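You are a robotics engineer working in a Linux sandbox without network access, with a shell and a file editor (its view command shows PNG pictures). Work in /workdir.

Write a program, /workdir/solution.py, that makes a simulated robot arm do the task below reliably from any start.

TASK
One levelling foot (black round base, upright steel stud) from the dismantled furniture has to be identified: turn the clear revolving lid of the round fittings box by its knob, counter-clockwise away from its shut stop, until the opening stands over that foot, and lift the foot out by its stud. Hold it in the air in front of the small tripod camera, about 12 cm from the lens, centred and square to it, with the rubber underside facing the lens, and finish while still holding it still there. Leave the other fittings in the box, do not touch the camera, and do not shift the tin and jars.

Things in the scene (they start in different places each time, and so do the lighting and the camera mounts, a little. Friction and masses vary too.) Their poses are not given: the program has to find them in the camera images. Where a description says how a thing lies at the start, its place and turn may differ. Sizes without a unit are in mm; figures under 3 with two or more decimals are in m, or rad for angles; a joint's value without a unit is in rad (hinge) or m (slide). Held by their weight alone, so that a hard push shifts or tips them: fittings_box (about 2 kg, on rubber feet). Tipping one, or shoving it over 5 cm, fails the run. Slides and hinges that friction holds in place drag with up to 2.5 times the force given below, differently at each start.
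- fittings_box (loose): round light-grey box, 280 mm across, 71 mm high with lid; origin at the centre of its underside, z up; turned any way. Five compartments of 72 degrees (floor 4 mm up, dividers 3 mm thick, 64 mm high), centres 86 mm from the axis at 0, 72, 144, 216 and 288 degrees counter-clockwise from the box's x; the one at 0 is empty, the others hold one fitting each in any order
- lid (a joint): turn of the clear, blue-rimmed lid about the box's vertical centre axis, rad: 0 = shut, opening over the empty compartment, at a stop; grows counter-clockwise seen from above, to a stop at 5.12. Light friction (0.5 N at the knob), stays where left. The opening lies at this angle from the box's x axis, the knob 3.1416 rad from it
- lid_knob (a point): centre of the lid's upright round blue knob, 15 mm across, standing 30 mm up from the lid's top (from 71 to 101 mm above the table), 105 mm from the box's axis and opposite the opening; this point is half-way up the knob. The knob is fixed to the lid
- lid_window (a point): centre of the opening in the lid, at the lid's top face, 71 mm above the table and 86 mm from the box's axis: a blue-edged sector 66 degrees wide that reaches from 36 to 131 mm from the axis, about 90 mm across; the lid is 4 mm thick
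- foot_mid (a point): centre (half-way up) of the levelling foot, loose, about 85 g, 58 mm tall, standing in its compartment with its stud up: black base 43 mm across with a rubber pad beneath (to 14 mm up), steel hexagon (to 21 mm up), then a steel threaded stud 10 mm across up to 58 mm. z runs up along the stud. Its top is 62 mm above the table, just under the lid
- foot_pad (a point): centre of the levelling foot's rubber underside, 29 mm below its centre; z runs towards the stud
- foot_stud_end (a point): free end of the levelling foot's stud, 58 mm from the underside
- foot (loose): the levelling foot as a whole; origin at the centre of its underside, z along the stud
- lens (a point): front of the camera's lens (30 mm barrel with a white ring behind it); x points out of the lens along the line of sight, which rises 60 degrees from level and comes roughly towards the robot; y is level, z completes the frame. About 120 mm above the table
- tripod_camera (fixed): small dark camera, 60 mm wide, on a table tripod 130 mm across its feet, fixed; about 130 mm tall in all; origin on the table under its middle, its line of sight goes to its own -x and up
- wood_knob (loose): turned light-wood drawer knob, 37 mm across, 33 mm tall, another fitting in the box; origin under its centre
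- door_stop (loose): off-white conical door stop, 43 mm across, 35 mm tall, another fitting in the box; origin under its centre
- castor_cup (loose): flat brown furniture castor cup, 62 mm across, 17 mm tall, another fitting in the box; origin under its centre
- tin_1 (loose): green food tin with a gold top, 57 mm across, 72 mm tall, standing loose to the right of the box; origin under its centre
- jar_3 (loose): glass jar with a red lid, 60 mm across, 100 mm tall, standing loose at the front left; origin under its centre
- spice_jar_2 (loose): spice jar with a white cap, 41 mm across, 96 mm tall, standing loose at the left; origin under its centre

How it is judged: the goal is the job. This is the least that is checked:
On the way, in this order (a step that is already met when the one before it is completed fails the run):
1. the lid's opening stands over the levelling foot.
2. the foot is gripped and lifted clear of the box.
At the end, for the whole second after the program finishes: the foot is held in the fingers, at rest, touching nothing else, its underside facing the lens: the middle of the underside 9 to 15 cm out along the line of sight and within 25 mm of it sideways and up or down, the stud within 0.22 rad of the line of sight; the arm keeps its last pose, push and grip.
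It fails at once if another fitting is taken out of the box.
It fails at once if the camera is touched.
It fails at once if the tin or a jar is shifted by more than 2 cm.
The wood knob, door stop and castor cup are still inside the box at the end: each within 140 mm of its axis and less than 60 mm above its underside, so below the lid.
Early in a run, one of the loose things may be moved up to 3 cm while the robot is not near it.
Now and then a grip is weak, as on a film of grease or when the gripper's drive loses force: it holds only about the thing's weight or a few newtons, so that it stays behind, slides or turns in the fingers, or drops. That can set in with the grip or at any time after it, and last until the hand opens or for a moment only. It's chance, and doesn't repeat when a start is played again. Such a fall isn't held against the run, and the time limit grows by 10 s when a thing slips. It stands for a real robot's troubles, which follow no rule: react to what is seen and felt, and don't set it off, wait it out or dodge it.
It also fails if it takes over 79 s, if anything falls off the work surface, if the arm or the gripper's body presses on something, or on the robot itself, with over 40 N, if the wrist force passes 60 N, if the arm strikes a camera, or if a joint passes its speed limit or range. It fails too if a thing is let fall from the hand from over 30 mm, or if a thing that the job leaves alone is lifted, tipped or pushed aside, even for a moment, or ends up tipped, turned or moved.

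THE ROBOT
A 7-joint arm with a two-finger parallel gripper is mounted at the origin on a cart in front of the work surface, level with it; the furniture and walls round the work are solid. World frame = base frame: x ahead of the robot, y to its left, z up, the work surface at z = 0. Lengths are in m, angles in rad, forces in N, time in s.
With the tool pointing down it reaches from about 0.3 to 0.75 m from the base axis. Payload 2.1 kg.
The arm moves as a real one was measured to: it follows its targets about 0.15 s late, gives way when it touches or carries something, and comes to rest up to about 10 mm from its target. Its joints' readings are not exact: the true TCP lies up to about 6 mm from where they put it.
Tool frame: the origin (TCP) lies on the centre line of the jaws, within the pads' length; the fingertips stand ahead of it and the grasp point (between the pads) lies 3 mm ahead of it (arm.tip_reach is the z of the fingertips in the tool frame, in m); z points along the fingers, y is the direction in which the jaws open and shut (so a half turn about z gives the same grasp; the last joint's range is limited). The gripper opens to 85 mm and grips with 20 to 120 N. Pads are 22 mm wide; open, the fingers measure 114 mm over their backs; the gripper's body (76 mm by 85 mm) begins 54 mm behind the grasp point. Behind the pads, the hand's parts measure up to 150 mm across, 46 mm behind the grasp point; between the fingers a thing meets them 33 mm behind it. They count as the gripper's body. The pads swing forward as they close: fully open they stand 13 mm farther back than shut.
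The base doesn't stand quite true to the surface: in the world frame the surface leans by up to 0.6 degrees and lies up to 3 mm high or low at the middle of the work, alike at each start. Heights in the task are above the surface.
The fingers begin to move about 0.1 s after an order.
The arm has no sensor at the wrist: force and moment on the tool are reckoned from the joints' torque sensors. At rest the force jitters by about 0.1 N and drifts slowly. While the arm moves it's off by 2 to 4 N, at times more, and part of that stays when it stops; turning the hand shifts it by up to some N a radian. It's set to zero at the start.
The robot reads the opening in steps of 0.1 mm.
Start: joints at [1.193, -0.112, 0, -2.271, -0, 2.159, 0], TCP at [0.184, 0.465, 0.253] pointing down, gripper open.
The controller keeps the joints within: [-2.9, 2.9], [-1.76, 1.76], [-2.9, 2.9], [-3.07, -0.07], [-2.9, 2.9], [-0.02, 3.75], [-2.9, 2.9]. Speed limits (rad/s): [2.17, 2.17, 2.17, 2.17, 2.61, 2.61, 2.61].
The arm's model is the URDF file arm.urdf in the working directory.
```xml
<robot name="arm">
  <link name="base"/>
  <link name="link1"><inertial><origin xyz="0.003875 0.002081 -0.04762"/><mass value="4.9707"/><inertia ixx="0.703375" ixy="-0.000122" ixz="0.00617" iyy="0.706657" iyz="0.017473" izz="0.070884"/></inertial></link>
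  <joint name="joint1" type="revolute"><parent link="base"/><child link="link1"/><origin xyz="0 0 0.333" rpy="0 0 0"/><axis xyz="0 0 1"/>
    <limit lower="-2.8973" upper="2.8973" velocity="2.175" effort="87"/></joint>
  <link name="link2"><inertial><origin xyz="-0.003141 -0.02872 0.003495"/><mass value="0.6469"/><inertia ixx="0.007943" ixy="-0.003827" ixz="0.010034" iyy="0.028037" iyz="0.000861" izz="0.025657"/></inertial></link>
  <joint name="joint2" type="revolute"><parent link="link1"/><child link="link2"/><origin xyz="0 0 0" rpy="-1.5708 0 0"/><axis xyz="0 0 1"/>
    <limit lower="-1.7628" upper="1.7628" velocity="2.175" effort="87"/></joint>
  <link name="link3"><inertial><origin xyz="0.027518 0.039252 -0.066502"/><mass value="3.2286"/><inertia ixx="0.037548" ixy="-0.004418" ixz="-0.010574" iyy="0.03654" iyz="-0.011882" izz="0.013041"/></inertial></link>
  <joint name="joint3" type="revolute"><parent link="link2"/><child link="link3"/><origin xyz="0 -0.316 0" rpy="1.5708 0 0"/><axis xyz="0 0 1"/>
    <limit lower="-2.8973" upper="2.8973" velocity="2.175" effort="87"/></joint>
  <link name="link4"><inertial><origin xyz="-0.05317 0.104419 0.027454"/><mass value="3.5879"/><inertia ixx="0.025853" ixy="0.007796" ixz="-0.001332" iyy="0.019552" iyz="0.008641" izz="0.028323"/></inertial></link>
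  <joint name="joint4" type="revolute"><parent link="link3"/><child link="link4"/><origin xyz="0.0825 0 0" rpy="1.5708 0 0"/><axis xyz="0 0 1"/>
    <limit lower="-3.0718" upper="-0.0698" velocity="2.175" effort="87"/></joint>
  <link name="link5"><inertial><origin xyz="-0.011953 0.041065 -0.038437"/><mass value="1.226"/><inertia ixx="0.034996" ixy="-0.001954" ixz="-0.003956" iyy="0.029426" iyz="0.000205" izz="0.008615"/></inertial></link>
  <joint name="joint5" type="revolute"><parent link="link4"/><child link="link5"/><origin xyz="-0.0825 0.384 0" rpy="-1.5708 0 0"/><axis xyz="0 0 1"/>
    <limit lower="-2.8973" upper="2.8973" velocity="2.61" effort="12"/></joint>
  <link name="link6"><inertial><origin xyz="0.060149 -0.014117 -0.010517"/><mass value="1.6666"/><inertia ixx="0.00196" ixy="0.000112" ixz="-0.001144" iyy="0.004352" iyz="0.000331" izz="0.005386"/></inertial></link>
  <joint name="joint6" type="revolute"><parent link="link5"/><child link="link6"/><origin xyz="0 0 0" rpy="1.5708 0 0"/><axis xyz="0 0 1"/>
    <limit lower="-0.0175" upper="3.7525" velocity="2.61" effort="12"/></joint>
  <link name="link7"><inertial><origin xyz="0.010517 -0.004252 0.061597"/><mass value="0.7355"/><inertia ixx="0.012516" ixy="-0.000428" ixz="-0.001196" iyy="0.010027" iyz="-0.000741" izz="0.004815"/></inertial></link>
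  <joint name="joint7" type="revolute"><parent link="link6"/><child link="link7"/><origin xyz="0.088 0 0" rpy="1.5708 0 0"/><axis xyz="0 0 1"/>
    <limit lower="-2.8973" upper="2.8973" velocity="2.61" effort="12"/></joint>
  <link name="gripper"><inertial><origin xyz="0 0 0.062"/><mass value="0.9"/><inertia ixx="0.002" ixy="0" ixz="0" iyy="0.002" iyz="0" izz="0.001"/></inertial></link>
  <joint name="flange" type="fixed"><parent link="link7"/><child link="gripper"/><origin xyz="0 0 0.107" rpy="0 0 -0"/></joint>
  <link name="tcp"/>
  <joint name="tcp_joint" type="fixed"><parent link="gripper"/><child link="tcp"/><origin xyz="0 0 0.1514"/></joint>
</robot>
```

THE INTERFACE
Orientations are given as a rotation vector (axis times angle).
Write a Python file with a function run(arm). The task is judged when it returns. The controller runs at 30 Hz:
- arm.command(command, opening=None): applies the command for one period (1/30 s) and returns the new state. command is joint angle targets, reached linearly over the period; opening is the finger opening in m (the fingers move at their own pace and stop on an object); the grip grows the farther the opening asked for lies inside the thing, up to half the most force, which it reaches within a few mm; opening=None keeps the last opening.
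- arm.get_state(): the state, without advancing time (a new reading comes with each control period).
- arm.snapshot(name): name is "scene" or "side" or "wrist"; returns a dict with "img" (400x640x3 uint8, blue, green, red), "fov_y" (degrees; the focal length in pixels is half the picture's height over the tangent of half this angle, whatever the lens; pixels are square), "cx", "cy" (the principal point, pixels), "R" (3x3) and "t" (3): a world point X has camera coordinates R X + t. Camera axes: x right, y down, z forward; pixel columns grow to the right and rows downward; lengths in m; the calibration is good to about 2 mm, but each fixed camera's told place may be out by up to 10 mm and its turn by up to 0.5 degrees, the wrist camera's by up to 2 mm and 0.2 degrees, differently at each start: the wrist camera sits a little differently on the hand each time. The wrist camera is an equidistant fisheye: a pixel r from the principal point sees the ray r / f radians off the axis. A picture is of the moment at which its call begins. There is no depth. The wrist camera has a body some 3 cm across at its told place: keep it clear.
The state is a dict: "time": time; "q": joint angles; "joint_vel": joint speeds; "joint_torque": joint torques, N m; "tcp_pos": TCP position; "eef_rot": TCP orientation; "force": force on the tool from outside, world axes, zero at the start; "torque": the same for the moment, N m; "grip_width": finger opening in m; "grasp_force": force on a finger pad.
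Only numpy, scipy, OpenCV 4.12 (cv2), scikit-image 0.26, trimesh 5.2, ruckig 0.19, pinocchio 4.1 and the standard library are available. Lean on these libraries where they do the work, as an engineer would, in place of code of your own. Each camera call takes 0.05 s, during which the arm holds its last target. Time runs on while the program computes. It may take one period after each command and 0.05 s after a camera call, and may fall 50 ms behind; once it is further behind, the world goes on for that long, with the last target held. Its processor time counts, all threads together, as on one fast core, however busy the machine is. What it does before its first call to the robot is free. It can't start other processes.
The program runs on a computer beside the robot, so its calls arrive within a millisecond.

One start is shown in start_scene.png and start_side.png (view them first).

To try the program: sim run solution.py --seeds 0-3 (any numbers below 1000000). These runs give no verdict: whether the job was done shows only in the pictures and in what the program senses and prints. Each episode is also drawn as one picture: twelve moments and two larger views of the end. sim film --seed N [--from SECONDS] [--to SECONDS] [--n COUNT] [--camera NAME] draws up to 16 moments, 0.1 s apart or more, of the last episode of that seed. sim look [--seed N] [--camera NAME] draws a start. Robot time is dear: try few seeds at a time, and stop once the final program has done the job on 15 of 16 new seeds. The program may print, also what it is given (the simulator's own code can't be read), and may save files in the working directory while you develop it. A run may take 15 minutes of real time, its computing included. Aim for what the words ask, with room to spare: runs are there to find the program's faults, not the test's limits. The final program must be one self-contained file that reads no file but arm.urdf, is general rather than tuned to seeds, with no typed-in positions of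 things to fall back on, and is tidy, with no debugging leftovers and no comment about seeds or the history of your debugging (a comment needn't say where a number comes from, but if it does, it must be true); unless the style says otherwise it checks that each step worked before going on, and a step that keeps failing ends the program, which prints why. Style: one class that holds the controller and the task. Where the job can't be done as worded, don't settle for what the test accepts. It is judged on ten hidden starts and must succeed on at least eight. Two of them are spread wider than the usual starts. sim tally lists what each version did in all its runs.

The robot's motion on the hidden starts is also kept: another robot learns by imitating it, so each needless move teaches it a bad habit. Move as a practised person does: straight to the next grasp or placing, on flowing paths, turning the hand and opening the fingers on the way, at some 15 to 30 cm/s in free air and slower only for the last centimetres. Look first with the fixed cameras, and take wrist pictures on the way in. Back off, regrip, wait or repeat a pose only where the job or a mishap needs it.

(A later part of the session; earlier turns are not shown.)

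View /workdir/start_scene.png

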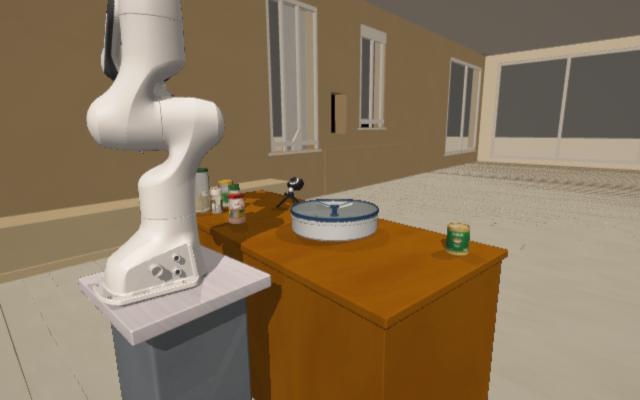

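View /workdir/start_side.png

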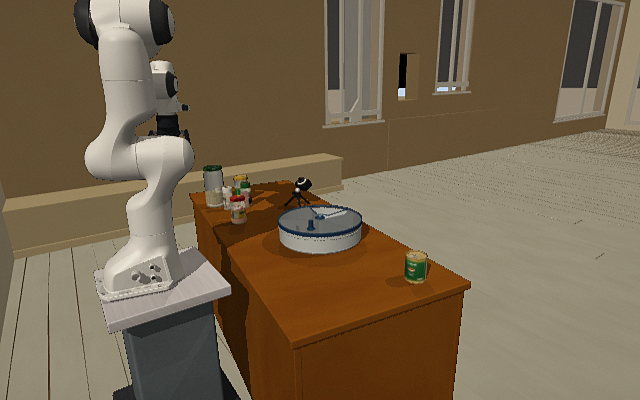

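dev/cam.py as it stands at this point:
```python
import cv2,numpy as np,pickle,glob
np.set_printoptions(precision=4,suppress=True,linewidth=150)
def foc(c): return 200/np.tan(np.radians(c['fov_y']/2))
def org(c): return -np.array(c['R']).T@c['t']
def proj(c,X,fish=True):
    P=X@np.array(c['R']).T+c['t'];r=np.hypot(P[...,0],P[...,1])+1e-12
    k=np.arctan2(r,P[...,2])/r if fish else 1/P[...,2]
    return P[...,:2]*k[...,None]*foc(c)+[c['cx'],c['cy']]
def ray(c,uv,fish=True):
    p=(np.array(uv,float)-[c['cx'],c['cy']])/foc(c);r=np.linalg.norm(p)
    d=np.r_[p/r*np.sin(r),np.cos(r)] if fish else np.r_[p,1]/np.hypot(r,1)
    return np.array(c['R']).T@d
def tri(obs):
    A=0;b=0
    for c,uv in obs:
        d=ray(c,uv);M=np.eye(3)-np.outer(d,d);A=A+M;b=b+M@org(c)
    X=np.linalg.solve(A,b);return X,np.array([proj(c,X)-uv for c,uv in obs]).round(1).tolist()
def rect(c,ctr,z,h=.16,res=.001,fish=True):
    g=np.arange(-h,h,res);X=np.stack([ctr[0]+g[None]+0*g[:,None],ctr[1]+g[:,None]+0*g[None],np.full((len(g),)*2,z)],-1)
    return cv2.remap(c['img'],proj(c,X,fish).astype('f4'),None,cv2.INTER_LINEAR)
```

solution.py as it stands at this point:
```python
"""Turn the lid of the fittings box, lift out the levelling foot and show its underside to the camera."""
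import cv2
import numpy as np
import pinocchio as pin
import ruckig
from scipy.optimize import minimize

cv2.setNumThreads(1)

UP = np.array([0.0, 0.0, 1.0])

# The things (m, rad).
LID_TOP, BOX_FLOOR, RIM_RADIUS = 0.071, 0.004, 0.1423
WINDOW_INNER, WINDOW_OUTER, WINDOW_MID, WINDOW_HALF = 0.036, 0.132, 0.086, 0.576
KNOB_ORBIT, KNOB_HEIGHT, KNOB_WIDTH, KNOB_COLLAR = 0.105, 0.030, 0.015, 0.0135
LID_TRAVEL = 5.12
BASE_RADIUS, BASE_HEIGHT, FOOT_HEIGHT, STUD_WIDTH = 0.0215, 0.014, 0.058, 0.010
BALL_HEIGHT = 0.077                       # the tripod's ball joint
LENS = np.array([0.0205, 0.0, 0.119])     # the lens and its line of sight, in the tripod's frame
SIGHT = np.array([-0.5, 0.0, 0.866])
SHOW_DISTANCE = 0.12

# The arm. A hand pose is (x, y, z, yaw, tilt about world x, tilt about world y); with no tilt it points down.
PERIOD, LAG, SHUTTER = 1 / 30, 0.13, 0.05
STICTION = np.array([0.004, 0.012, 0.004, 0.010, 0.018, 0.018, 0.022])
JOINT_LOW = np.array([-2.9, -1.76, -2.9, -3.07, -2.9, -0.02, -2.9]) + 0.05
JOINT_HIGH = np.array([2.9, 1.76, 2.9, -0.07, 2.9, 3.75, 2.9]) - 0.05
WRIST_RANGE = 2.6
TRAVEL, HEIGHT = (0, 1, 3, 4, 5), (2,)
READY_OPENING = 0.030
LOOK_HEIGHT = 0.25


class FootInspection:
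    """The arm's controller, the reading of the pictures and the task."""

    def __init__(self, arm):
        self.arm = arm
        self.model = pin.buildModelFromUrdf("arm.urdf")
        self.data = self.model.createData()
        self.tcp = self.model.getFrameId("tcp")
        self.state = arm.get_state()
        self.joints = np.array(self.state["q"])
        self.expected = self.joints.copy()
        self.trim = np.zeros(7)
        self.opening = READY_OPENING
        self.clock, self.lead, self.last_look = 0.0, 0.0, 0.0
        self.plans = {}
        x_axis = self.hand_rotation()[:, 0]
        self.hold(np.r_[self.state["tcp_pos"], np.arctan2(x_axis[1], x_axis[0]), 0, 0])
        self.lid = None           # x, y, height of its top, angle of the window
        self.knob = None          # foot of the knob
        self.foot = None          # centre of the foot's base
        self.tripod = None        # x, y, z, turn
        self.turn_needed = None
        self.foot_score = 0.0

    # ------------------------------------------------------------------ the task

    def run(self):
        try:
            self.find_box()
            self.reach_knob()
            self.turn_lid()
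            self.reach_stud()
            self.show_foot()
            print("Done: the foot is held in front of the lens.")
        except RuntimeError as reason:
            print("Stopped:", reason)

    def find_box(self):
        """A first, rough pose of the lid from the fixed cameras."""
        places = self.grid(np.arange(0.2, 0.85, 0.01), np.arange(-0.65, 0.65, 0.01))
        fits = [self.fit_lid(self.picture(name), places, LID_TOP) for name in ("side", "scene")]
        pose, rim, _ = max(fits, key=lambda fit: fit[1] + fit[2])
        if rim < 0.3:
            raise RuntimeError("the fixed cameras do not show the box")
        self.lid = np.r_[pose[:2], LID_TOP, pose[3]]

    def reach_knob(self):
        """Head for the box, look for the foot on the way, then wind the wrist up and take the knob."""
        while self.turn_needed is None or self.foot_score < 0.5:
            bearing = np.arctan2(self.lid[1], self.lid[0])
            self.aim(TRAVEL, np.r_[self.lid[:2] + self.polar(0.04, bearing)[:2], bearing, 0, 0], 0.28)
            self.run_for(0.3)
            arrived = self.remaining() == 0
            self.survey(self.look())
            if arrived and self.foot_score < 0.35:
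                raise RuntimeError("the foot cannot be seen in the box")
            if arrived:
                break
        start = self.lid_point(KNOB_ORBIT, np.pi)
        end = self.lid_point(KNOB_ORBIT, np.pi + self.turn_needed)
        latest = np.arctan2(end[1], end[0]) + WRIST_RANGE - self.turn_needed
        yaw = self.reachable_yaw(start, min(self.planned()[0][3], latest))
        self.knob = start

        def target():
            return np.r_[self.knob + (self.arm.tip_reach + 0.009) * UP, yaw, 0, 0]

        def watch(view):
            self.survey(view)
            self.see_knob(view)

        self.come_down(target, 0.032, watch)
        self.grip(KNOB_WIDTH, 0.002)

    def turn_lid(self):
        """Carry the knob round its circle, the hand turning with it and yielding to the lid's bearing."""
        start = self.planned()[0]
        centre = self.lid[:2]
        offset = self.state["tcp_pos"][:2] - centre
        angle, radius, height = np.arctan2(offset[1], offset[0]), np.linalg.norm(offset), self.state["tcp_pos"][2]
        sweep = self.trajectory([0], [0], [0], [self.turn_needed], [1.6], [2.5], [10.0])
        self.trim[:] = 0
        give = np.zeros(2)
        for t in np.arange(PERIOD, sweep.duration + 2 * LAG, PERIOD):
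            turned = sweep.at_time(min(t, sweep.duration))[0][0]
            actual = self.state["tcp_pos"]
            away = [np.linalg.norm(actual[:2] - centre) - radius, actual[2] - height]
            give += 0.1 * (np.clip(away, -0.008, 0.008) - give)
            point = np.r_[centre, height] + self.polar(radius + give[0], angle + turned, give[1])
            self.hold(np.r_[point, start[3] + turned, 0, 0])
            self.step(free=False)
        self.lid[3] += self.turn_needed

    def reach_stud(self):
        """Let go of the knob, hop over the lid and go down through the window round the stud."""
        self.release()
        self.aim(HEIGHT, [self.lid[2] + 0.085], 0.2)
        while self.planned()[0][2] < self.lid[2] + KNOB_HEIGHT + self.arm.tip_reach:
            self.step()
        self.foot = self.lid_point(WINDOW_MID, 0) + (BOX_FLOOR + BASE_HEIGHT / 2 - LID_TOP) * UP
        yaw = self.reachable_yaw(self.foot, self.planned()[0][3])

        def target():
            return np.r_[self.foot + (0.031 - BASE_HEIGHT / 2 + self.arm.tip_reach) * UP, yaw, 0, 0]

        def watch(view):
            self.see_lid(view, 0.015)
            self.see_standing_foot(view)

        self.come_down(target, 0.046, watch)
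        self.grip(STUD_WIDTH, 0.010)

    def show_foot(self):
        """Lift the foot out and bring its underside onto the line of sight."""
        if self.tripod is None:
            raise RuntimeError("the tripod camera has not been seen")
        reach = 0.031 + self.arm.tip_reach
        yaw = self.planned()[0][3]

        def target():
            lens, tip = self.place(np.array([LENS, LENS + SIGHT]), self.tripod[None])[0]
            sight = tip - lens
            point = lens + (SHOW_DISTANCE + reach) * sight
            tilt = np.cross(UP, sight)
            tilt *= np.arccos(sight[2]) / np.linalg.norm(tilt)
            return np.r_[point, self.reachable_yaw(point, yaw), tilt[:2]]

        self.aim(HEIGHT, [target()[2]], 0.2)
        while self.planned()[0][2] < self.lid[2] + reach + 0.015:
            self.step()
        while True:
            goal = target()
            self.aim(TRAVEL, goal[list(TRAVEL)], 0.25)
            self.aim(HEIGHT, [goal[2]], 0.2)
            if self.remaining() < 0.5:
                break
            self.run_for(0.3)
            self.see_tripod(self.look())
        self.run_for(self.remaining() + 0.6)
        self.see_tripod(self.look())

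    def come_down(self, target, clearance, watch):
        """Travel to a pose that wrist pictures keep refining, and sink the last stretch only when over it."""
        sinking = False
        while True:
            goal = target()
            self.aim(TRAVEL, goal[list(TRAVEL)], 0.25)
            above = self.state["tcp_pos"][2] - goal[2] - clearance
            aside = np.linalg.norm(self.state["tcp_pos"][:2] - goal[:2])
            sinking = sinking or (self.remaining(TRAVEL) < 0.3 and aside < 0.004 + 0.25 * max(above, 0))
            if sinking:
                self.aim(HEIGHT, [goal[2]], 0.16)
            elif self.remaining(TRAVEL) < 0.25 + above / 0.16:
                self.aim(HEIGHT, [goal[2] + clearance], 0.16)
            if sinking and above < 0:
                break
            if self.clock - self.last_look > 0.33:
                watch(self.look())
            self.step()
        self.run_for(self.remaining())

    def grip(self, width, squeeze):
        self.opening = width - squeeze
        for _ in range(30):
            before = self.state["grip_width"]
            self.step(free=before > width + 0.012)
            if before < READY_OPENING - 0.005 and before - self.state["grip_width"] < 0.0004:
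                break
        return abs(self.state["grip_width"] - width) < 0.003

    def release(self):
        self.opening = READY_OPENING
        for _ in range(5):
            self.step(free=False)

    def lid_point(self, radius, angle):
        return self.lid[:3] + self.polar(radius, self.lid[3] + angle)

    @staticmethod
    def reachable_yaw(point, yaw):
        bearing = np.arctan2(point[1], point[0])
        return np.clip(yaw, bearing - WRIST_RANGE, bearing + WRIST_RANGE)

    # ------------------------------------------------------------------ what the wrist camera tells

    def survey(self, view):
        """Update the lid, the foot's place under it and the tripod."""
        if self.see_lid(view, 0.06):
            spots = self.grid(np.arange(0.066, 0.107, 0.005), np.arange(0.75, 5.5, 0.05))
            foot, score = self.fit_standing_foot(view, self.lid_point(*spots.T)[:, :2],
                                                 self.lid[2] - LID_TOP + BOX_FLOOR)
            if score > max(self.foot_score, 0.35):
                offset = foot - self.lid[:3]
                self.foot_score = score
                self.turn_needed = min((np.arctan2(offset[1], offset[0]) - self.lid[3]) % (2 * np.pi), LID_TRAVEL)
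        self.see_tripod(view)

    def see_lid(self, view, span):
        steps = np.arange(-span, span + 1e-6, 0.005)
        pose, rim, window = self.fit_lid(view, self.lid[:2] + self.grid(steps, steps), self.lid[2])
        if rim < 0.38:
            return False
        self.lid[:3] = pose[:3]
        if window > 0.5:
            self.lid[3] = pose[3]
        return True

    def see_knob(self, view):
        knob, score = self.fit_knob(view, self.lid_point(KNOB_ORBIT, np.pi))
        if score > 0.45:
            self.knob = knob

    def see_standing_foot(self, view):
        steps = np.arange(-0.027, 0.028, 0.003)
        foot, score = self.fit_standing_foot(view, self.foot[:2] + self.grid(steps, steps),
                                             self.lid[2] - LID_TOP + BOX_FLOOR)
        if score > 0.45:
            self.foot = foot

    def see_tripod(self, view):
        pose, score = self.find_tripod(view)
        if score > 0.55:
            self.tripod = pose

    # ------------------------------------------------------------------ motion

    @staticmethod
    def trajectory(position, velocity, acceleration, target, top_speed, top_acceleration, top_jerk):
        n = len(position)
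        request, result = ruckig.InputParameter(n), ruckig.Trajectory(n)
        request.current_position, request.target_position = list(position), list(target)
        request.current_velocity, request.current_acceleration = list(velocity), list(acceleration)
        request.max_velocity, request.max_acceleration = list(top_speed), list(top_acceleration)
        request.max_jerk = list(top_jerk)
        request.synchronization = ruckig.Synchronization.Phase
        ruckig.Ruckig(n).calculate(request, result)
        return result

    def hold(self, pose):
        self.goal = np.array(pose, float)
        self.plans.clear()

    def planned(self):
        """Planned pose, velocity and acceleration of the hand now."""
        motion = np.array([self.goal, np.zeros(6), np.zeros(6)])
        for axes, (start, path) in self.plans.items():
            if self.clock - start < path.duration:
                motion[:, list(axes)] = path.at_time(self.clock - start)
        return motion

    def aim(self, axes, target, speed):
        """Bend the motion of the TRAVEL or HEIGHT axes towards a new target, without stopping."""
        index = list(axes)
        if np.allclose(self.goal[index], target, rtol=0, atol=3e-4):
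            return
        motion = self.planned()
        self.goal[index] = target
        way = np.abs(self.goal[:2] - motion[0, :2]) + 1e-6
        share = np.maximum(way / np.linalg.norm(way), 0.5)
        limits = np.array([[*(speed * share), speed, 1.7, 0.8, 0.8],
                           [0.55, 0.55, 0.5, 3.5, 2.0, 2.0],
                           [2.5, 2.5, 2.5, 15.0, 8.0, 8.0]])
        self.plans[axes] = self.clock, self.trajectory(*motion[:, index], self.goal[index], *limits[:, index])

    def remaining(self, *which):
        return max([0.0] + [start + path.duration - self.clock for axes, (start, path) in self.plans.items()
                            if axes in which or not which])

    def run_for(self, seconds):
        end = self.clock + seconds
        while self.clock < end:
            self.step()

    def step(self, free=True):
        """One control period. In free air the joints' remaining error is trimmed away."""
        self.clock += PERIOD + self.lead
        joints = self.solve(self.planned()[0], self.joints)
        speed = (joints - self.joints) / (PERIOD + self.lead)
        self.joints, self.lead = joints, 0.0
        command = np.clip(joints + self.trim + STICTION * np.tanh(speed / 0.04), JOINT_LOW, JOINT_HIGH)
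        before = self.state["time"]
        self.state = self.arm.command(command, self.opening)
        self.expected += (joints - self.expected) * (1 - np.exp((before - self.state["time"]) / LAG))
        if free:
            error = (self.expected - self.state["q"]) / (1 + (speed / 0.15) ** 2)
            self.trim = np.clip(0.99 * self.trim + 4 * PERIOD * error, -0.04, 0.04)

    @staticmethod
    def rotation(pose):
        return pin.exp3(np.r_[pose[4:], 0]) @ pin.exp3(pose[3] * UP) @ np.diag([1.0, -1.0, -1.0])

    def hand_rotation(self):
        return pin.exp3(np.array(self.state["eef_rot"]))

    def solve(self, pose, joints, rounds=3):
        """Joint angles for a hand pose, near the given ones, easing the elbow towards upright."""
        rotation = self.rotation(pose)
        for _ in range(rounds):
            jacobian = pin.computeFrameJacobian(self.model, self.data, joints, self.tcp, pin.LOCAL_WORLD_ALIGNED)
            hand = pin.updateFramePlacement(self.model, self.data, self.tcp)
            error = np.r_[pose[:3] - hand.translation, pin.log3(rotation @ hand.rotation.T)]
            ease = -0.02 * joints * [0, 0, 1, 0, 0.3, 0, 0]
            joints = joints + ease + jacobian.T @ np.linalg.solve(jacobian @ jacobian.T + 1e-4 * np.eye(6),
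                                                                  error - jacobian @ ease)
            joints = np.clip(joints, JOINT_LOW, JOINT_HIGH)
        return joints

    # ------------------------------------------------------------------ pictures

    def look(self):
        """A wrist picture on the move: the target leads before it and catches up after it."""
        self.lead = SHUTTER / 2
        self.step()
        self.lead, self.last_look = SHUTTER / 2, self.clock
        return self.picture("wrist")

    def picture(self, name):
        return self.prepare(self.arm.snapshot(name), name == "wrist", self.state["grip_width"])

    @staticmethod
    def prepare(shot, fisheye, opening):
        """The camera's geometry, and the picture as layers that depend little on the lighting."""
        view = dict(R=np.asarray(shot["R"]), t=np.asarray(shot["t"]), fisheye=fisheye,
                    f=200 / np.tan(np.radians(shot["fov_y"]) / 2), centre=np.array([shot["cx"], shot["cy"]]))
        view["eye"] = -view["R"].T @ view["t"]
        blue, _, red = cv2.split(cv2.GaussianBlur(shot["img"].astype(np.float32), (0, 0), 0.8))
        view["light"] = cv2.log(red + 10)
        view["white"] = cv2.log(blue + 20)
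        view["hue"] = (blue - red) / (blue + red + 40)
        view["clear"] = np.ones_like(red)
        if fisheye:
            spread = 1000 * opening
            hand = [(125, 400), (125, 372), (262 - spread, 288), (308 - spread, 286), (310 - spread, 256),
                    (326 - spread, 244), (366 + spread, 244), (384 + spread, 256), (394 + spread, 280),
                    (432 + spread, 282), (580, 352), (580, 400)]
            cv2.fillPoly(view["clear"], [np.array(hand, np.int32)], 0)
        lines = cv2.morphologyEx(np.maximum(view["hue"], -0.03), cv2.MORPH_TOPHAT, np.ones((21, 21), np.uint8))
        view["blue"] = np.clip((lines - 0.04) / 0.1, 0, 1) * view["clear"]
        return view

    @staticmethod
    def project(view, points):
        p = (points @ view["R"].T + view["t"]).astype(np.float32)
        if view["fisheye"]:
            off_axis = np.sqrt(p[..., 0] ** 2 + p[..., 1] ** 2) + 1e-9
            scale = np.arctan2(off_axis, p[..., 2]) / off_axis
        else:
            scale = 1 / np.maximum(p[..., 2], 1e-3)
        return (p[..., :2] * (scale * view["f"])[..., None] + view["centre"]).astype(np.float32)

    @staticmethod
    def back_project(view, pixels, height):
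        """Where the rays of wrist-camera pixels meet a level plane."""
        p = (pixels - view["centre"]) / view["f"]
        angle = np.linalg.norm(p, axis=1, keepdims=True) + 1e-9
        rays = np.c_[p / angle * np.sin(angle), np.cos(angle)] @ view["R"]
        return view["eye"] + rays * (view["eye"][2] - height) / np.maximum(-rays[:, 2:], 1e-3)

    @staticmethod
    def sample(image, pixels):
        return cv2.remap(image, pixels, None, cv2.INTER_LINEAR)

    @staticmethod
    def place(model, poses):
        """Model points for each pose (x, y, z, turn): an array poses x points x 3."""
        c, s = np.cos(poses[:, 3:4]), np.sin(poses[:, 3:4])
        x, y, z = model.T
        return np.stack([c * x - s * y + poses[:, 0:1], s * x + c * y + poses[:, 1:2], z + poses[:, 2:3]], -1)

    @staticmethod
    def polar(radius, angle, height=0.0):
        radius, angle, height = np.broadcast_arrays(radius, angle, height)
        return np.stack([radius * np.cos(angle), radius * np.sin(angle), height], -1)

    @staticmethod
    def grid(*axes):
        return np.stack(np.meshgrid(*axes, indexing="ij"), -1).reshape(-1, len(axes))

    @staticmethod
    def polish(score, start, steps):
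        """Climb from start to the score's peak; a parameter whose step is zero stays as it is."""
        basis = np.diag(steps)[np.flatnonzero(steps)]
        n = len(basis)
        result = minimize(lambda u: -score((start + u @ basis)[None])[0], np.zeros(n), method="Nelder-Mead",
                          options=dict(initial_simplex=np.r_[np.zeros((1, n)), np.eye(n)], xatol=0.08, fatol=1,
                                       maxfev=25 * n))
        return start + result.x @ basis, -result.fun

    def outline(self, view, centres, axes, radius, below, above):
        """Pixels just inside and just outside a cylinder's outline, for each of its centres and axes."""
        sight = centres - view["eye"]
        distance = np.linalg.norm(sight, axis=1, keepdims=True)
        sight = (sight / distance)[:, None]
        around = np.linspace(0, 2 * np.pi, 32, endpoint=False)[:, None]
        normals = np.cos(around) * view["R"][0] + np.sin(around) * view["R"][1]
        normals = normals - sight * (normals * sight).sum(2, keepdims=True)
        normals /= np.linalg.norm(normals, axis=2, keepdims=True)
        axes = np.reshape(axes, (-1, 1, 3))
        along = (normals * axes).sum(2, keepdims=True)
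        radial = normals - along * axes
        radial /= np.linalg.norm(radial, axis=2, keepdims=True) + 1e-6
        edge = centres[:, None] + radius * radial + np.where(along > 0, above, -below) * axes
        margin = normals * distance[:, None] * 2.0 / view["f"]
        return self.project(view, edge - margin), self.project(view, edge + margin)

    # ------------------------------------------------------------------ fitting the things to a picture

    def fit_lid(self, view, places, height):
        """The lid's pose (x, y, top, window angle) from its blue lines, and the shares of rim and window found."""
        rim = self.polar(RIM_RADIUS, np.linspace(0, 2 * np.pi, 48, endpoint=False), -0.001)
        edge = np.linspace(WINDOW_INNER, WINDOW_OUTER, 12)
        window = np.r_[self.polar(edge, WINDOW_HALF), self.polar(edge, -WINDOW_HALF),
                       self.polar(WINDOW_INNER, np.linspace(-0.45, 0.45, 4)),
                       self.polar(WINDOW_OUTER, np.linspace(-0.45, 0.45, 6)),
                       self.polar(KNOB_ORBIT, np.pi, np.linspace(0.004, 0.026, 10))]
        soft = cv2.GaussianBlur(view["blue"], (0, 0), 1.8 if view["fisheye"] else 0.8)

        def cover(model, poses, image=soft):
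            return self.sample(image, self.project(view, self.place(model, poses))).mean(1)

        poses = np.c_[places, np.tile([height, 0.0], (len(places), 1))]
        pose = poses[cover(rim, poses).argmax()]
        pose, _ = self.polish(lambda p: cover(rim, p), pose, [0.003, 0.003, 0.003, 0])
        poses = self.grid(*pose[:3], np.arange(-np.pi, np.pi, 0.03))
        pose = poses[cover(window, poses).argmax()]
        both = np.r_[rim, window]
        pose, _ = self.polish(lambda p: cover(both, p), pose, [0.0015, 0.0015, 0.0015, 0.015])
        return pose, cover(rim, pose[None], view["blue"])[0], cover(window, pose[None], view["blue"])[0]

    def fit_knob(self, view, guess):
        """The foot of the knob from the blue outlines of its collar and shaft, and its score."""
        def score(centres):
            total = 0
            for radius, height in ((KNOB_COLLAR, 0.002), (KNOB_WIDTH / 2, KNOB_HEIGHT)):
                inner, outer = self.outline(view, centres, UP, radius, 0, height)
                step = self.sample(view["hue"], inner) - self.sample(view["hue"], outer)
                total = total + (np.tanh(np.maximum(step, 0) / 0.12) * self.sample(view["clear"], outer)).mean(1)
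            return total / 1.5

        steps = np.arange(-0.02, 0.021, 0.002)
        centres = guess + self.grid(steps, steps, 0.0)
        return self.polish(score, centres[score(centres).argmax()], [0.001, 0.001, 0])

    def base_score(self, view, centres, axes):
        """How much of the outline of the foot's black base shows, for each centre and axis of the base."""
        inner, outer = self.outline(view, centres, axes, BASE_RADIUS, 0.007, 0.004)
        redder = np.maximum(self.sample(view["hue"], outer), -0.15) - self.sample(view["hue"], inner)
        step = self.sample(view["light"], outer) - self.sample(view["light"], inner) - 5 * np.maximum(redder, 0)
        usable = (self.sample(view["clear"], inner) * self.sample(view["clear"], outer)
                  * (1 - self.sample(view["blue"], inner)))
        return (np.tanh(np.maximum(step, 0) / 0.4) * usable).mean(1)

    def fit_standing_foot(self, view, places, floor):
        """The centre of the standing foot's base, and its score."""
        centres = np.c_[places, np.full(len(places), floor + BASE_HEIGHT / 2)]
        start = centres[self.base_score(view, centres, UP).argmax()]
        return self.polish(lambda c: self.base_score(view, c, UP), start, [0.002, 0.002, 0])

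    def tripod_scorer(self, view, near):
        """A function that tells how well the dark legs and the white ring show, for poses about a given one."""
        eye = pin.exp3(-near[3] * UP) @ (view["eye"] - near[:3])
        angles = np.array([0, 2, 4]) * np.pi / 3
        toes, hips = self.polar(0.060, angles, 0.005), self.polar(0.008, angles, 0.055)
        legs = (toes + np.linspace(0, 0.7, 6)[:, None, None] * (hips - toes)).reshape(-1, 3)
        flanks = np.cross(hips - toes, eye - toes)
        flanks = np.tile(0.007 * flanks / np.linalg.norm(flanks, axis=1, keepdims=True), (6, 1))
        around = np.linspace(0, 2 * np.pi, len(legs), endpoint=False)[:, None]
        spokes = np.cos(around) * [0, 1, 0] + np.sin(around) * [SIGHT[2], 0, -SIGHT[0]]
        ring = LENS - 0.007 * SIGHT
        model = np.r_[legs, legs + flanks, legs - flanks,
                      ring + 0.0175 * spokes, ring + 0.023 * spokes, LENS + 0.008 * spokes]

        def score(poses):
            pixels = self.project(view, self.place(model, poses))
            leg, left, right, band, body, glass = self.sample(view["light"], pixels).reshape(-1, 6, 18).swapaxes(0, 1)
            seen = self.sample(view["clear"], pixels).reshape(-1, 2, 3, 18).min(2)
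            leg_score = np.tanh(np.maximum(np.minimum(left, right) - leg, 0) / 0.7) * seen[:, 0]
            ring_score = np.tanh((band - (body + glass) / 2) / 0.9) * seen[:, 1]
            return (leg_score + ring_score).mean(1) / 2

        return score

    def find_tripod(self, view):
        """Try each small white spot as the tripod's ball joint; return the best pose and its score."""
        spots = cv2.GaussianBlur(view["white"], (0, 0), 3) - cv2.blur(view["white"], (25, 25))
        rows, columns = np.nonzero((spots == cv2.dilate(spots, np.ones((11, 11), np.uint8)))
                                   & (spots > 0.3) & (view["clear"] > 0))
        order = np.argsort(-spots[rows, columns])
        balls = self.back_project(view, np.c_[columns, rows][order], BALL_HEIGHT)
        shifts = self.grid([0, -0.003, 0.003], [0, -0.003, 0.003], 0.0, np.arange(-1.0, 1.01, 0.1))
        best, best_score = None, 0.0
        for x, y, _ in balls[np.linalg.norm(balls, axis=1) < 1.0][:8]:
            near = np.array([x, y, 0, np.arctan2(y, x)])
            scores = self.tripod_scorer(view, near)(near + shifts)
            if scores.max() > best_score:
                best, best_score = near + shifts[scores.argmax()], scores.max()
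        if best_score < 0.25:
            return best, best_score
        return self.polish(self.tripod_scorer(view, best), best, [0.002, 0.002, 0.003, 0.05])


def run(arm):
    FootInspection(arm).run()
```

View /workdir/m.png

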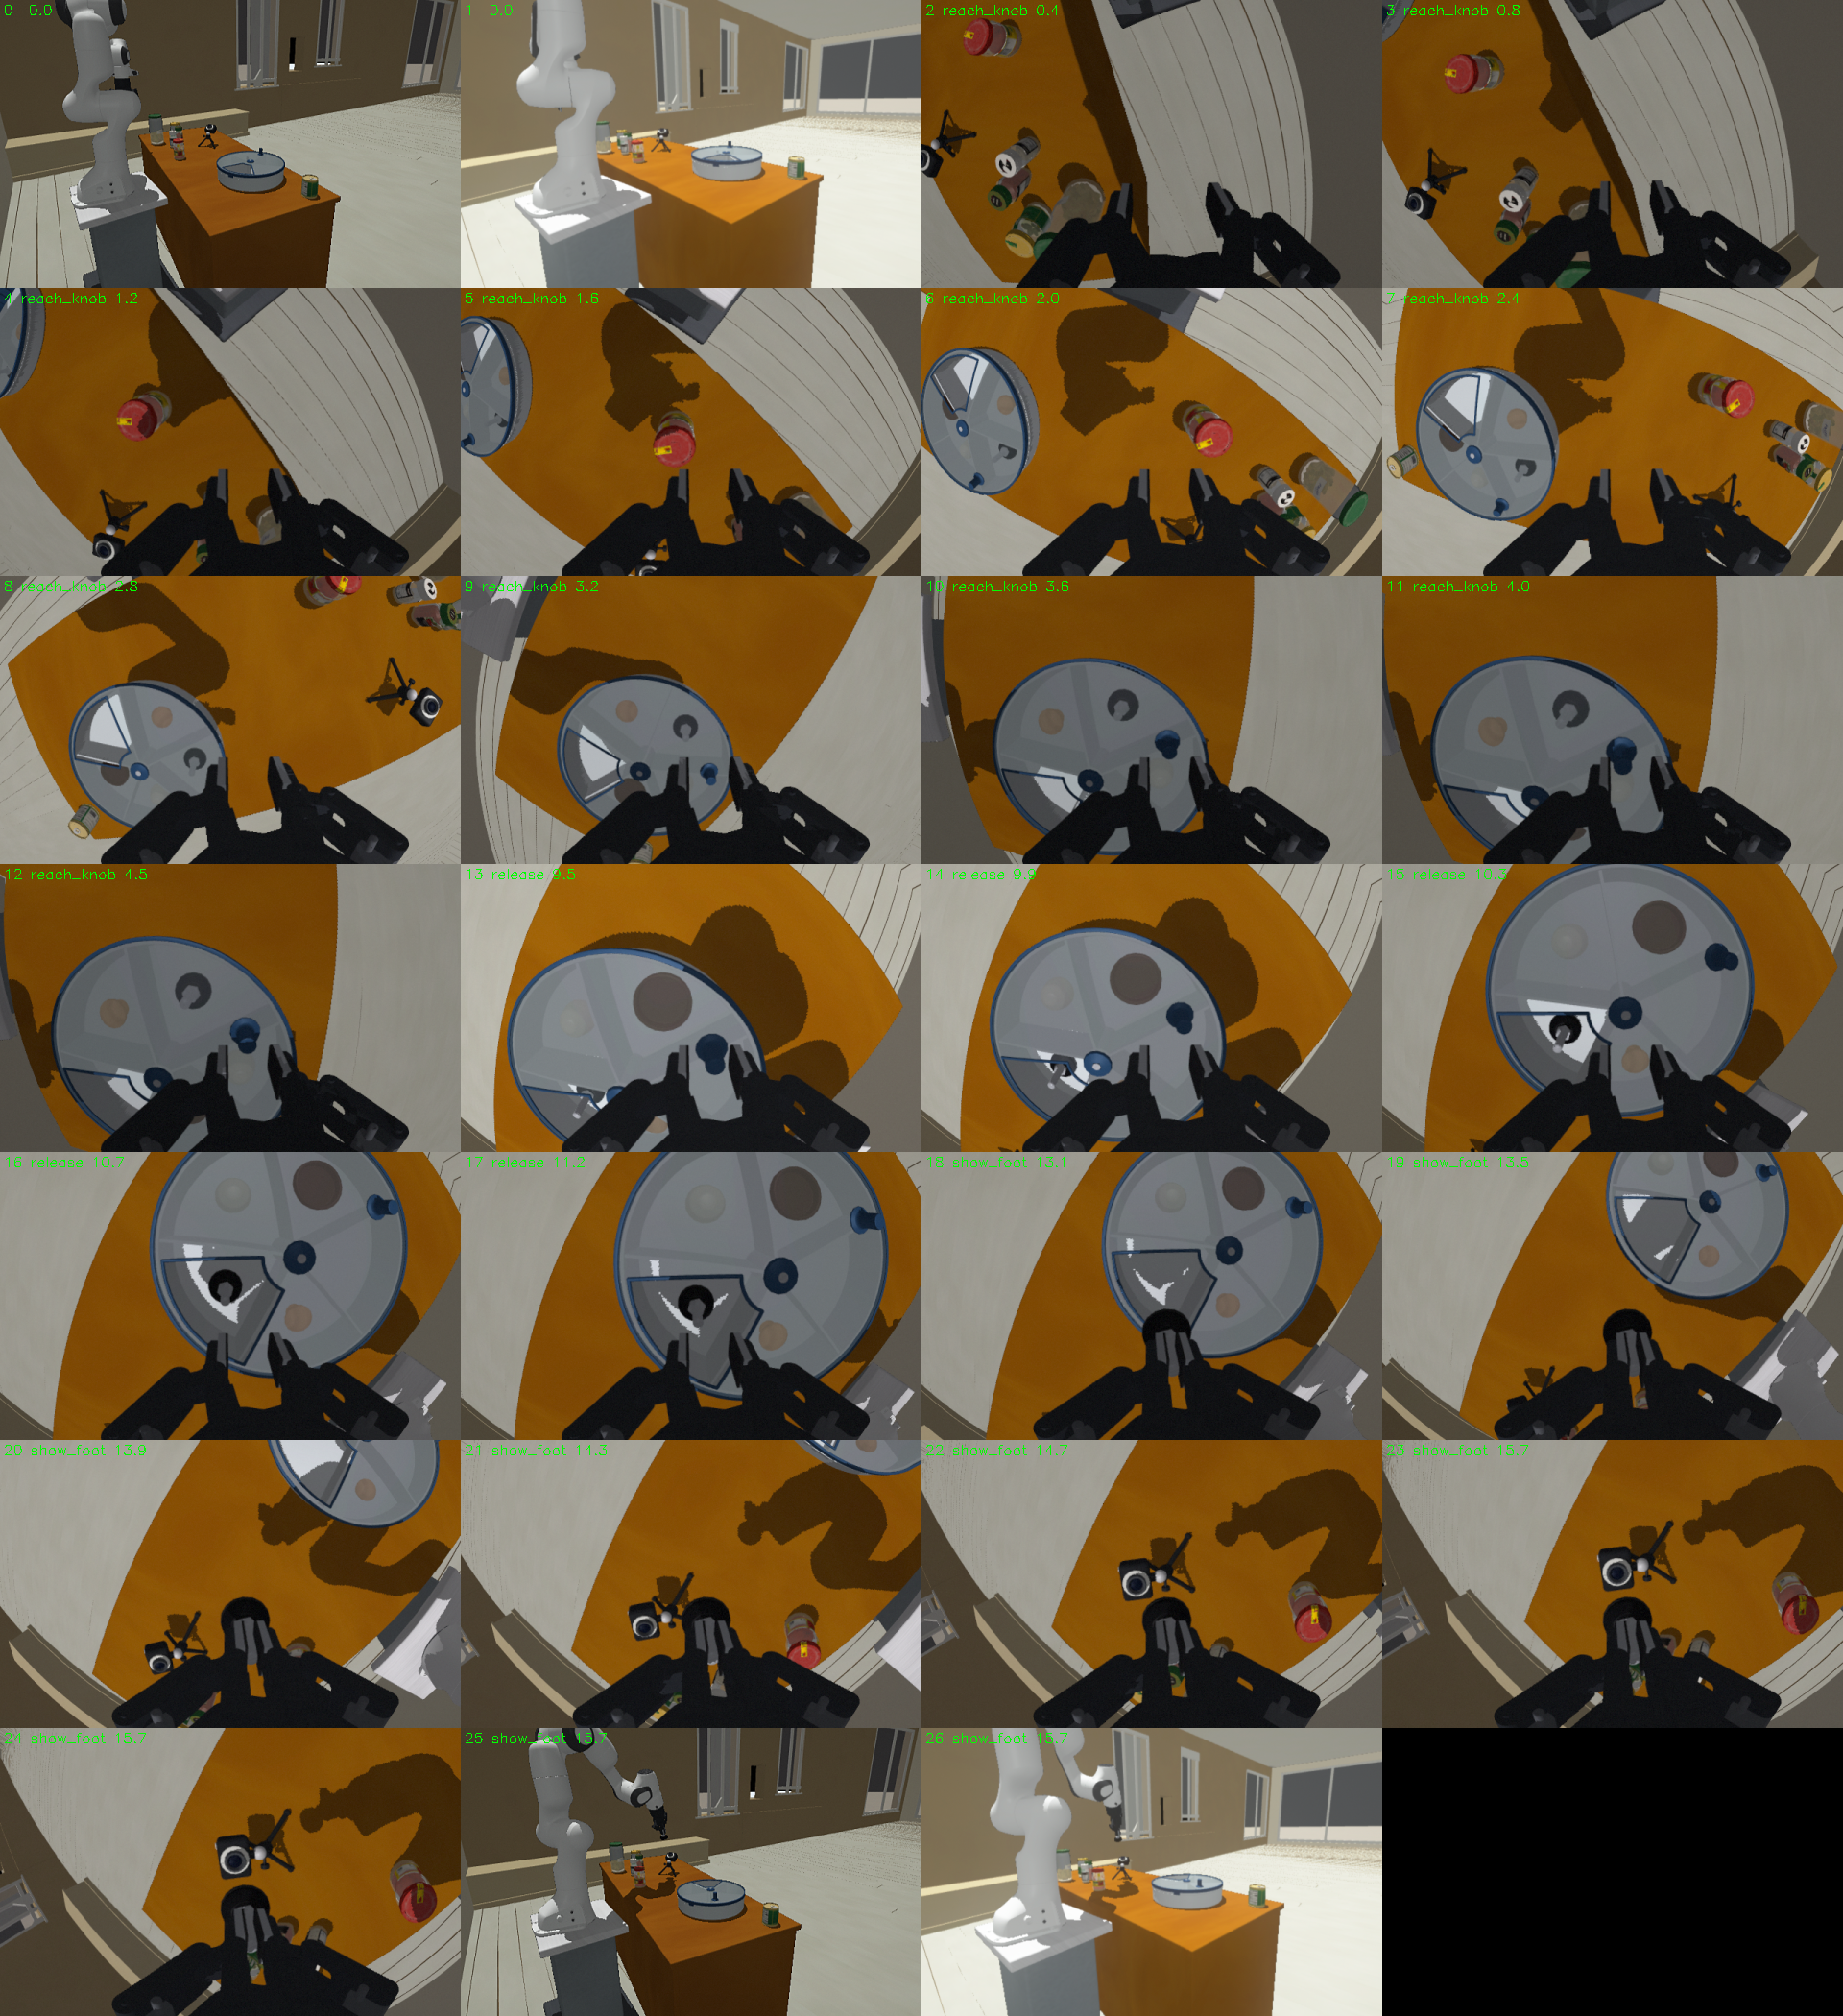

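```bash
cd /workdir; cat > dev/ident.py <<'E'
from cam import *
import pinocchio as pin
from scipy.optimize import least_squares
m=pin.buildModelFromUrdf('arm.urdf');dt=m.createData();F=m.getFrameId('tcp');G=m.getFrameId('gripper')
segs=[[(q,s) for q,s in pickle.load(open(sorted(glob.glob('data/fly*'))[0],'rb'))[2]][:205]]
L=pickle.load(open(sorted(glob.glob('data/run*'))[0],'rb'))[0]
segs+=[[(l[1],l[3]) for l in L if a<l[3]['time']<b] for a,b in((0,5.2),(9.2,11.9),(12.4,16))]
rows=[]
for sg in segs:
    for a,b,c in zip(sg,sg[1:],sg[2:]):
        if c[1]['time']-a[1]['time']>.07:continue
        q=b[1]['q'];v=b[1]['joint_vel'];acc=(c[1]['joint_vel']-a[1]['joint_vel'])*15
        rows.append((b[0],a[0],q,v,acc,pin.computeFrameJacobian(m,dt,q,G,pin.LOCAL_WORLD_ALIGNED).copy(),pin.rnea(m,dt,q,v,acc)-pin.rnea(m,dt,q,0*v,0*v)))
qc,qp,q,v,acc,J,Ma=[np.array(x) for x in zip(*rows)]
Kq=np.array([40,30,50,25,35,25,10.]);Dq=np.array([4,6,5,5,3,2,1.])
def res(p):
    e=qc+(qp-qc)*p[4]-q
    X=lambda k,u:np.einsum('nij,ni->nj',J,np.einsum('nij,nj->ni',J,u)*np.repeat(k,3))
    tau=Kq*e+X(p[:2],e)-Dq*v-X(p[2:4],v)-Ma-p[5:12]*np.sign(v)-p[12:19]*v-p[19:26]*acc-p[26:33]
    return (tau*(np.abs(v)>.03)).ravel()
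r=least_squares(res,np.r_[750,15,37,2,0,np.zeros(28)],loss='soft_l1',f_scale=.1)
print(r.x[:5]);print(r.x[5:].reshape(4,7));print(r.fun.reshape(-1,7).std(0))
E
python dev/ident.py
```

```text
[569.4055  12.8575  31.8052   1.9114   1.6067]
[[ 0.9159  1.2862  0.7917  0.5859  0.8964  0.6663  0.3525]
 [ 2.3787  0.5882  1.1588  0.8203  0.6489  0.9612  0.2592]
 [-0.389  -0.0432 -0.2073  0.0335  0.0924  0.1078  0.0567]
 [ 0.0329 -0.7805  0.1486  0.5633  0.0405  0.3367  0.0043]]
[0.2301 0.2739 0.2768 0.2227 0.0677 0.0913 0.0697]
```

```bash
cd /workdir; cat > dev/plant.py <<'E'
import numpy as np,pinocchio as pin
m=pin.buildModelFromUrdf('arm.urdf');dt=m.createData();F=m.getFrameId('tcp');G=m.getFrameId('gripper')
Kq=np.array([40,30,50,25,35,25,10.]);Dq=np.array([4,6,5,5,3,2,1.])
class Plant:
    def __init__(s,p,q,t=0): s.p=p;s.q=q.copy();s.v=0*q;s.t=t;s.ts=[t-1,t];s.cs=[q.copy(),q.copy()]
    def go(s,t1,c=None):
        p=s.p
        if c is not None:
            if t1-1/30>s.ts[-1]+1e-6:s.ts.append(t1-1/30);s.cs.append(s.cs[-1])
            s.ts.append(t1);s.cs.append(c);s.ts=s.ts[-8:];s.cs=s.cs[-8:]
        J=pin.computeFrameJacobian(m,dt,s.q,G,pin.LOCAL_WORLD_ALIGNED)
        K=np.diag(Kq*p[5])+J.T*np.repeat(p[:2],3)@J;D=np.diag(Dq+p[13:20])+J.T*np.repeat(p[2:4],3)@J
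        M=pin.crba(m,dt,s.q);M=np.triu(M)+np.triu(M,1).T+np.diag(np.abs(p[20:27]))
        n=max(1,round((t1-s.t)*180));h=(t1-s.t)/n;C=np.array(s.cs)
        for i in range(n):
            s.t+=h;x=np.interp(s.t-p[4],s.ts,np.arange(len(C)));k=min(int(x),len(C)-2);qd=C[k]+(C[k+1]-C[k])*(x-k)
            b=M@s.v+h*(K@(qd-s.q)+p[27:34]);v=s.v
            for _ in range(3): v=np.linalg.solve(M+h*(D+np.diag(p[6:13]/np.sqrt(v*v+1e-6))),b)
            s.v=v;s.q=s.q+h*v
        return s.q
E
cat > dev/ident2.py <<'E'
from cam import *
from plant import *
from scipy.optimize import least_squares
segs=[[(q,s) for q,s in pickle.load(open(sorted(glob.glob('data/fly*'))[0],'rb'))[2]][:205]]
L=pickle.load(open(sorted(glob.glob('data/run*'))[0],'rb'))[0]
segs+=[[(l[1],l[3]) for l in L if a<l[3]['time']<b] for a,b in((0,5.2),(9.1,11.9),(12.1,16))]
p0=np.r_[700,15,37,2,.02,1,[.9,1.3,.8,.6,.9,.67,.35],np.ones(7)*.5,np.ones(7)*.1,np.zeros(7)]
sc=np.r_[100,3,10,1,.02,.2,np.ones(28)*.3]
def res(u):
    p=p0+u*sc;out=[]
    for sg in segs:
        P=Plant(p,sg[0][1]['q'],sg[0][1]['time']);P.cs=[sg[0][0]]*2
        out+=[P.go(s['time'],c)-s['q'] for c,s in sg[1:]]
    return np.r_[(np.array(out)*[1,1,1,1,.6,.6,.3]).ravel()*1000,u]
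r=least_squares(lambda u:res(u-1),np.ones(34),diff_step=.02,max_nfev=14,loss='soft_l1',f_scale=2)
p=p0+(r.x-1)*sc;print(p[:6]);print(p[6:].reshape(4,7));print(r.fun[:-34].reshape(-1,7).std(0));np.save('dev/p.npy',p)
E
time OMP_NUM_THREADS=1 python dev/ident2.py
```

```text
[765.2863  14.2837  40.3817   2.0194   0.0669   0.9778]
[[ 0.9862  1.5041  0.7981  0.6951  0.8733  0.8358  0.3969]
 [ 1.6738  0.7959  1.1021  0.7104  0.4491  0.3024  0.0868]
 [ 0.1611  0.2155  0.1561  0.1475  0.0678  0.0304  0.0424]
 [-0.0231  0.9111 -0.1368 -0.6328  0.0057 -0.3081  0.0137]]
[0.5666 1.5111 0.5367 0.7936 0.7596 0.9905 0.2798]

real	0m38.427s
user	0m38.373s
sys	0m0.040s
```

```bash
cd /workdir; python - <<'E'
s=open('solution.py').read()
a=s.index('    def step(self, free=True):');b=s.index('    @staticmethod\n    def rotation')
s=s[:a]+'''    def step(self, free=True):
        """One control period. The target is offset so that the arm's springs pay for its friction and damping."""
        self.clock += PERIOD + self.lead
        joints = self.solve(self.planned()[0], self.joints)
        speed = (joints - self.joints) / (PERIOD + self.lead)
        self.joints, self.lead = joints, 0.0
        flange = pin.computeFrameJacobian(self.model, self.data, joints, self.flange, pin.LOCAL_WORLD_ALIGNED)
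        stiffness = np.diag(JOINT_STIFFNESS) + flange.T * HAND_STIFFNESS @ flange
        damping = np.diag(JOINT_DAMPING) + flange.T * HAND_DAMPING @ flange
        torque = (FRICTION * np.tanh(speed / V0) + DF*damping @ speed + SAG * flange[2] + self.trim)
        command = np.clip(joints + np.linalg.solve(stiffness, torque), JOINT_LOW, JOINT_HIGH)
        self.state = self.arm.command(command, self.opening)
        self.history.append((self.state["time"], joints))
        if free:
            times, past = zip(*self.history)
            expected = [np.interp(times[-1] - LAG, times, column) for column in np.transpose(past)]
            error = (expected - self.state["q"]) / (1 + (np.linalg.norm(speed) / VS) ** 2)
            self.trim = np.clip(LEAK * self.trim + KI * PERIOD * stiffness @ error, -FRICTION * 1.5, FRICTION * 1.5)

'''+s[b:]
s=s.replace('''STICTION = np.array([0.004, 0.012, 0.004, 0.010, 0.018, 0.018, 0.022])
''','''JOINT_STIFFNESS = np.array([40, 30, 50, 25, 35, 25, 10.0])
JOINT_DAMPING = np.array([5.7, 6.8, 6.1, 5.7, 3.4, 2.3, 1.1])
HAND_STIFFNESS, HAND_DAMPING = np.repeat([750, 15.0], 3), np.repeat([39, 2.0], 3)
FRICTION = np.array([0.95, 1.4, 0.8, 0.7, 0.85, 0.8, 0.4])
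SAG = 1.7
V0,DF,VS,LEAK,KI=.02,1,.15,.99,2
''').replace("self.expected = self.joints.copy()","self.history = deque([(self.state[\"time\"], self.joints)], maxlen=8)").replace("import cv2\n","from collections import deque\n\nimport cv2\n",1)
s=s.replace('''self.tcp = self.model.getFrameId("tcp")''','''self.tcp, self.flange = self.model.getFrameId("tcp"), self.model.getFrameId("gripper")''')
open('solution.py','w').write(s)
E
cat > dev/tune.py <<'E'
import sys;sys.path.insert(0,'.')
from cam import *
from plant import *
import solution as S
class Fake:
    tip_reach=.022
    def __init__(s): s.P=Plant(np.load('dev/p.npy'),np.array([1.193,-.112,0,-2.271,0,2.159,0]));s.L=[]
    def get_state(s):
        pin.framesForwardKinematics(m,dt,s.P.q);M=dt.oMf[F];return dict(time=s.P.t,q=s.P.q.copy(),joint_vel=s.P.v.copy(),tcp_pos=M.translation.copy(),eef_rot=pin.log3(M.rotation),grip_width=.03)
    def command(s,q,o): s.P.go(s.P.t+1/30,q);st=s.get_state();s.L.append((st,s.T.planned()[0],q));return st
    def snapshot(s,n): s.P.go(s.P.t+.05)
from scipy.spatial import cKDTree
def trial(v=False):
    a=Fake();T=a.T=S.FootInspection(a);T.picture=lambda n:a.snapshot(n);ends=[]
    for g in[(.6,-.15,.25,-1.6,0,0),(.6,-.15,.1,-1.6,0,0),(.6,-.15,.16,-1.6,0,0),(.42,-.25,.16,-1.6,0,0),(.42,-.25,.05,-1.6,0,0),(.42,-.25,.26,-1.6,0,0),(.53,.25,.27,-1.6,.3,-.42)]:
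        g=np.array(g);T.aim(S.TRAVEL,g[list(S.TRAVEL)],.25);T.aim(S.HEIGHT,[g[2]],.2)
        while T.remaining()>0:
            if T.clock-T.last_look>.35 and T.remaining()>.4:T.look()
            T.step()
        T.run_for(.12);e1=np.linalg.norm(T.state['tcp_pos']-g[:3]);T.run_for(.3)
        ends.append((e1*1000,np.linalg.norm(T.state['tcp_pos']-g[:3])*1000,1000*np.linalg.norm(pin.log3(T.hand_rotation().T@T.rotation(g)))))
    X=np.array([l[0]['tcp_pos'] for l in a.L]);P=np.array([l[1][:3] for l in a.L]);t=np.array([l[0]['time'] for l in a.L])
    Pd=np.concatenate([P[:-1]+(P[1:]-P[:-1])*u for u in np.arange(0,1,.05)]);d=cKDTree(Pd).query(X)[0]*1000
    V=np.diff(X,axis=0)/np.diff(t)[:,None];A=np.diff(V,axis=0)*30
    return 'path rms %.1f max %.1f'%(np.sqrt((d**2).mean()),d.max()),np.mean(ends,0).round(1),np.max(ends,0).round(1),'acc %.2f'%np.sqrt((A**2).sum(1).mean()),'jv %.2f'%max(np.abs(l[0]['joint_vel']).max() for l in a.L)
if __name__=='__main__':
  for S.DF,S.LAG in((0,.16),(.5,.115),(1,.07)):
    for S.V0 in(.01,.03):
        for S.KI,S.VS in((0,.1),(2,.15),(4,.15),(3,.5)): print(S.DF,S.V0,S.KI,S.VS,*trial())
E
OMP_NUM_THREADS=1 python dev/tune.py
```

```text
0 0.01 0 0.1 path rms 3.2 max 6.9 [2.2 1.8 6.8] [ 3.2  2.5 11.5] acc 0.40 jv 0.64
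0 0.01 2 0.15 path rms 3.3 max 8.6 [1.9 1.7 6.3] [ 2.8  2.2 10.5] acc 0.40 jv 0.64
0 0.01 4 0.15 path rms 3.4 max 8.4 [2.  2.1 7.8] [ 2.9  3.2 12.3] acc 0.41 jv 0.64
0 0.01 3 0.5 path rms 2.9 max 9.2 [2.7 2.3 5.8] [ 4.6  3.1 13.9] acc 0.40 jv 0.66
0 0.03 0 0.1 path rms 3.4 max 7.9 [ 2.4  2.1 11. ] [ 3.   2.5 17.5] acc 0.40 jv 0.63
0 0.03 2 0.15 path rms 3.4 max 7.8 [1.9 1.5 9.2] [ 2.5  2.8 15.9] acc 0.40 jv 0.64
0 0.03 4 0.15 path rms 3.4 max 8.5 [1.8 2.  8. ] [ 2.7  3.  13.1] acc 0.41 jv 0.65
0 0.03 3 0.5 path rms 2.8 max 8.2 [2.7 2.1 6.1] [ 4.9  3.4 14.5] acc 0.40 jv 0.66
0.5 0.01 0 0.1 path rms 2.2 max 4.2 [2.6 2.3 4.9] [3.5 3.  7.3] acc 0.40 jv 0.65
0.5 0.01 2 0.15 path rms 2.4 max 6.2 [2.6 2.1 4.6] [3.8 3.  7.7] acc 0.41 jv 0.66
0.5 0.01 4 0.15 path rms 3.0 max 7.4 [2.5 2.6 6. ] [ 3.8  3.6 10.3] acc 0.41 jv 0.66
0.5 0.01 3 0.5 path rms 2.4 max 7.1 [2.9 2.4 5.6] [4.1 3.7 8.8] acc 0.41 jv 0.67
0.5 0.03 0 0.1 path rms 2.4 max 5.1 [2.6 2.3 8.5] [ 3.4  3.  12.1] acc 0.40 jv 0.65
0.5 0.03 2 0.15 path rms 2.5 max 5.7 [2.5 2.  6.5] [ 3.4  3.2 11.2] acc 0.41 jv 0.66
0.5 0.03 4 0.15 path rms 2.9 max 6.7 [2.5 2.1 6.1] [ 3.8  3.2 11. ] acc 0.41 jv 0.66
0.5 0.03 3 0.5 path rms 2.5 max 7.0 [2.9 2.4 5.2] [ 5.   3.8 10.2] acc 0.42 jv 0.68
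1 0.01 0 0.1 path rms 2.3 max 5.6 [3.8 3.1 4.5] [4.7 3.6 8.4] acc 0.42 jv 0.70
1 0.01 2 0.15 path rms 2.8 max 7.3 [3.9 3.  8.2] [ 6.   4.7 13.8] acc 0.43 jv 0.70
1 0.01 4 0.15 path rms 2.9 max 7.6 [3.8 2.1 7. ] [ 5.5  4.6 12.4] acc 0.44 jv 0.70
1 0.01 3 0.5 path rms 2.6 max 7.0 [3.8 2.6 7.3] [ 5.8  3.4 11.5] acc 0.44 jv 0.72
1 0.03 0 0.1 path rms 2.5 max 5.7 [3.9 3.3 7.4] [ 4.6  4.  12. ] acc 0.42 jv 0.70
1 0.03 2 0.15 path rms 3.0 max 7.3 [3.8 3.2 8.2] [ 5.7  4.9 12.5] acc 0.43 jv 0.70
1 0.03 4 0.15 path rms 3.1 max 7.8 [3.7 2.2 7.1] [ 5.1  4.7 11. ] acc 0.44 jv 0.70
1 0.03 3 0.5 path rms 2.8 max 7.0 [3.9 2.3 7.8] [ 5.4  3.3 11.6] acc 0.45 jv 0.72
```

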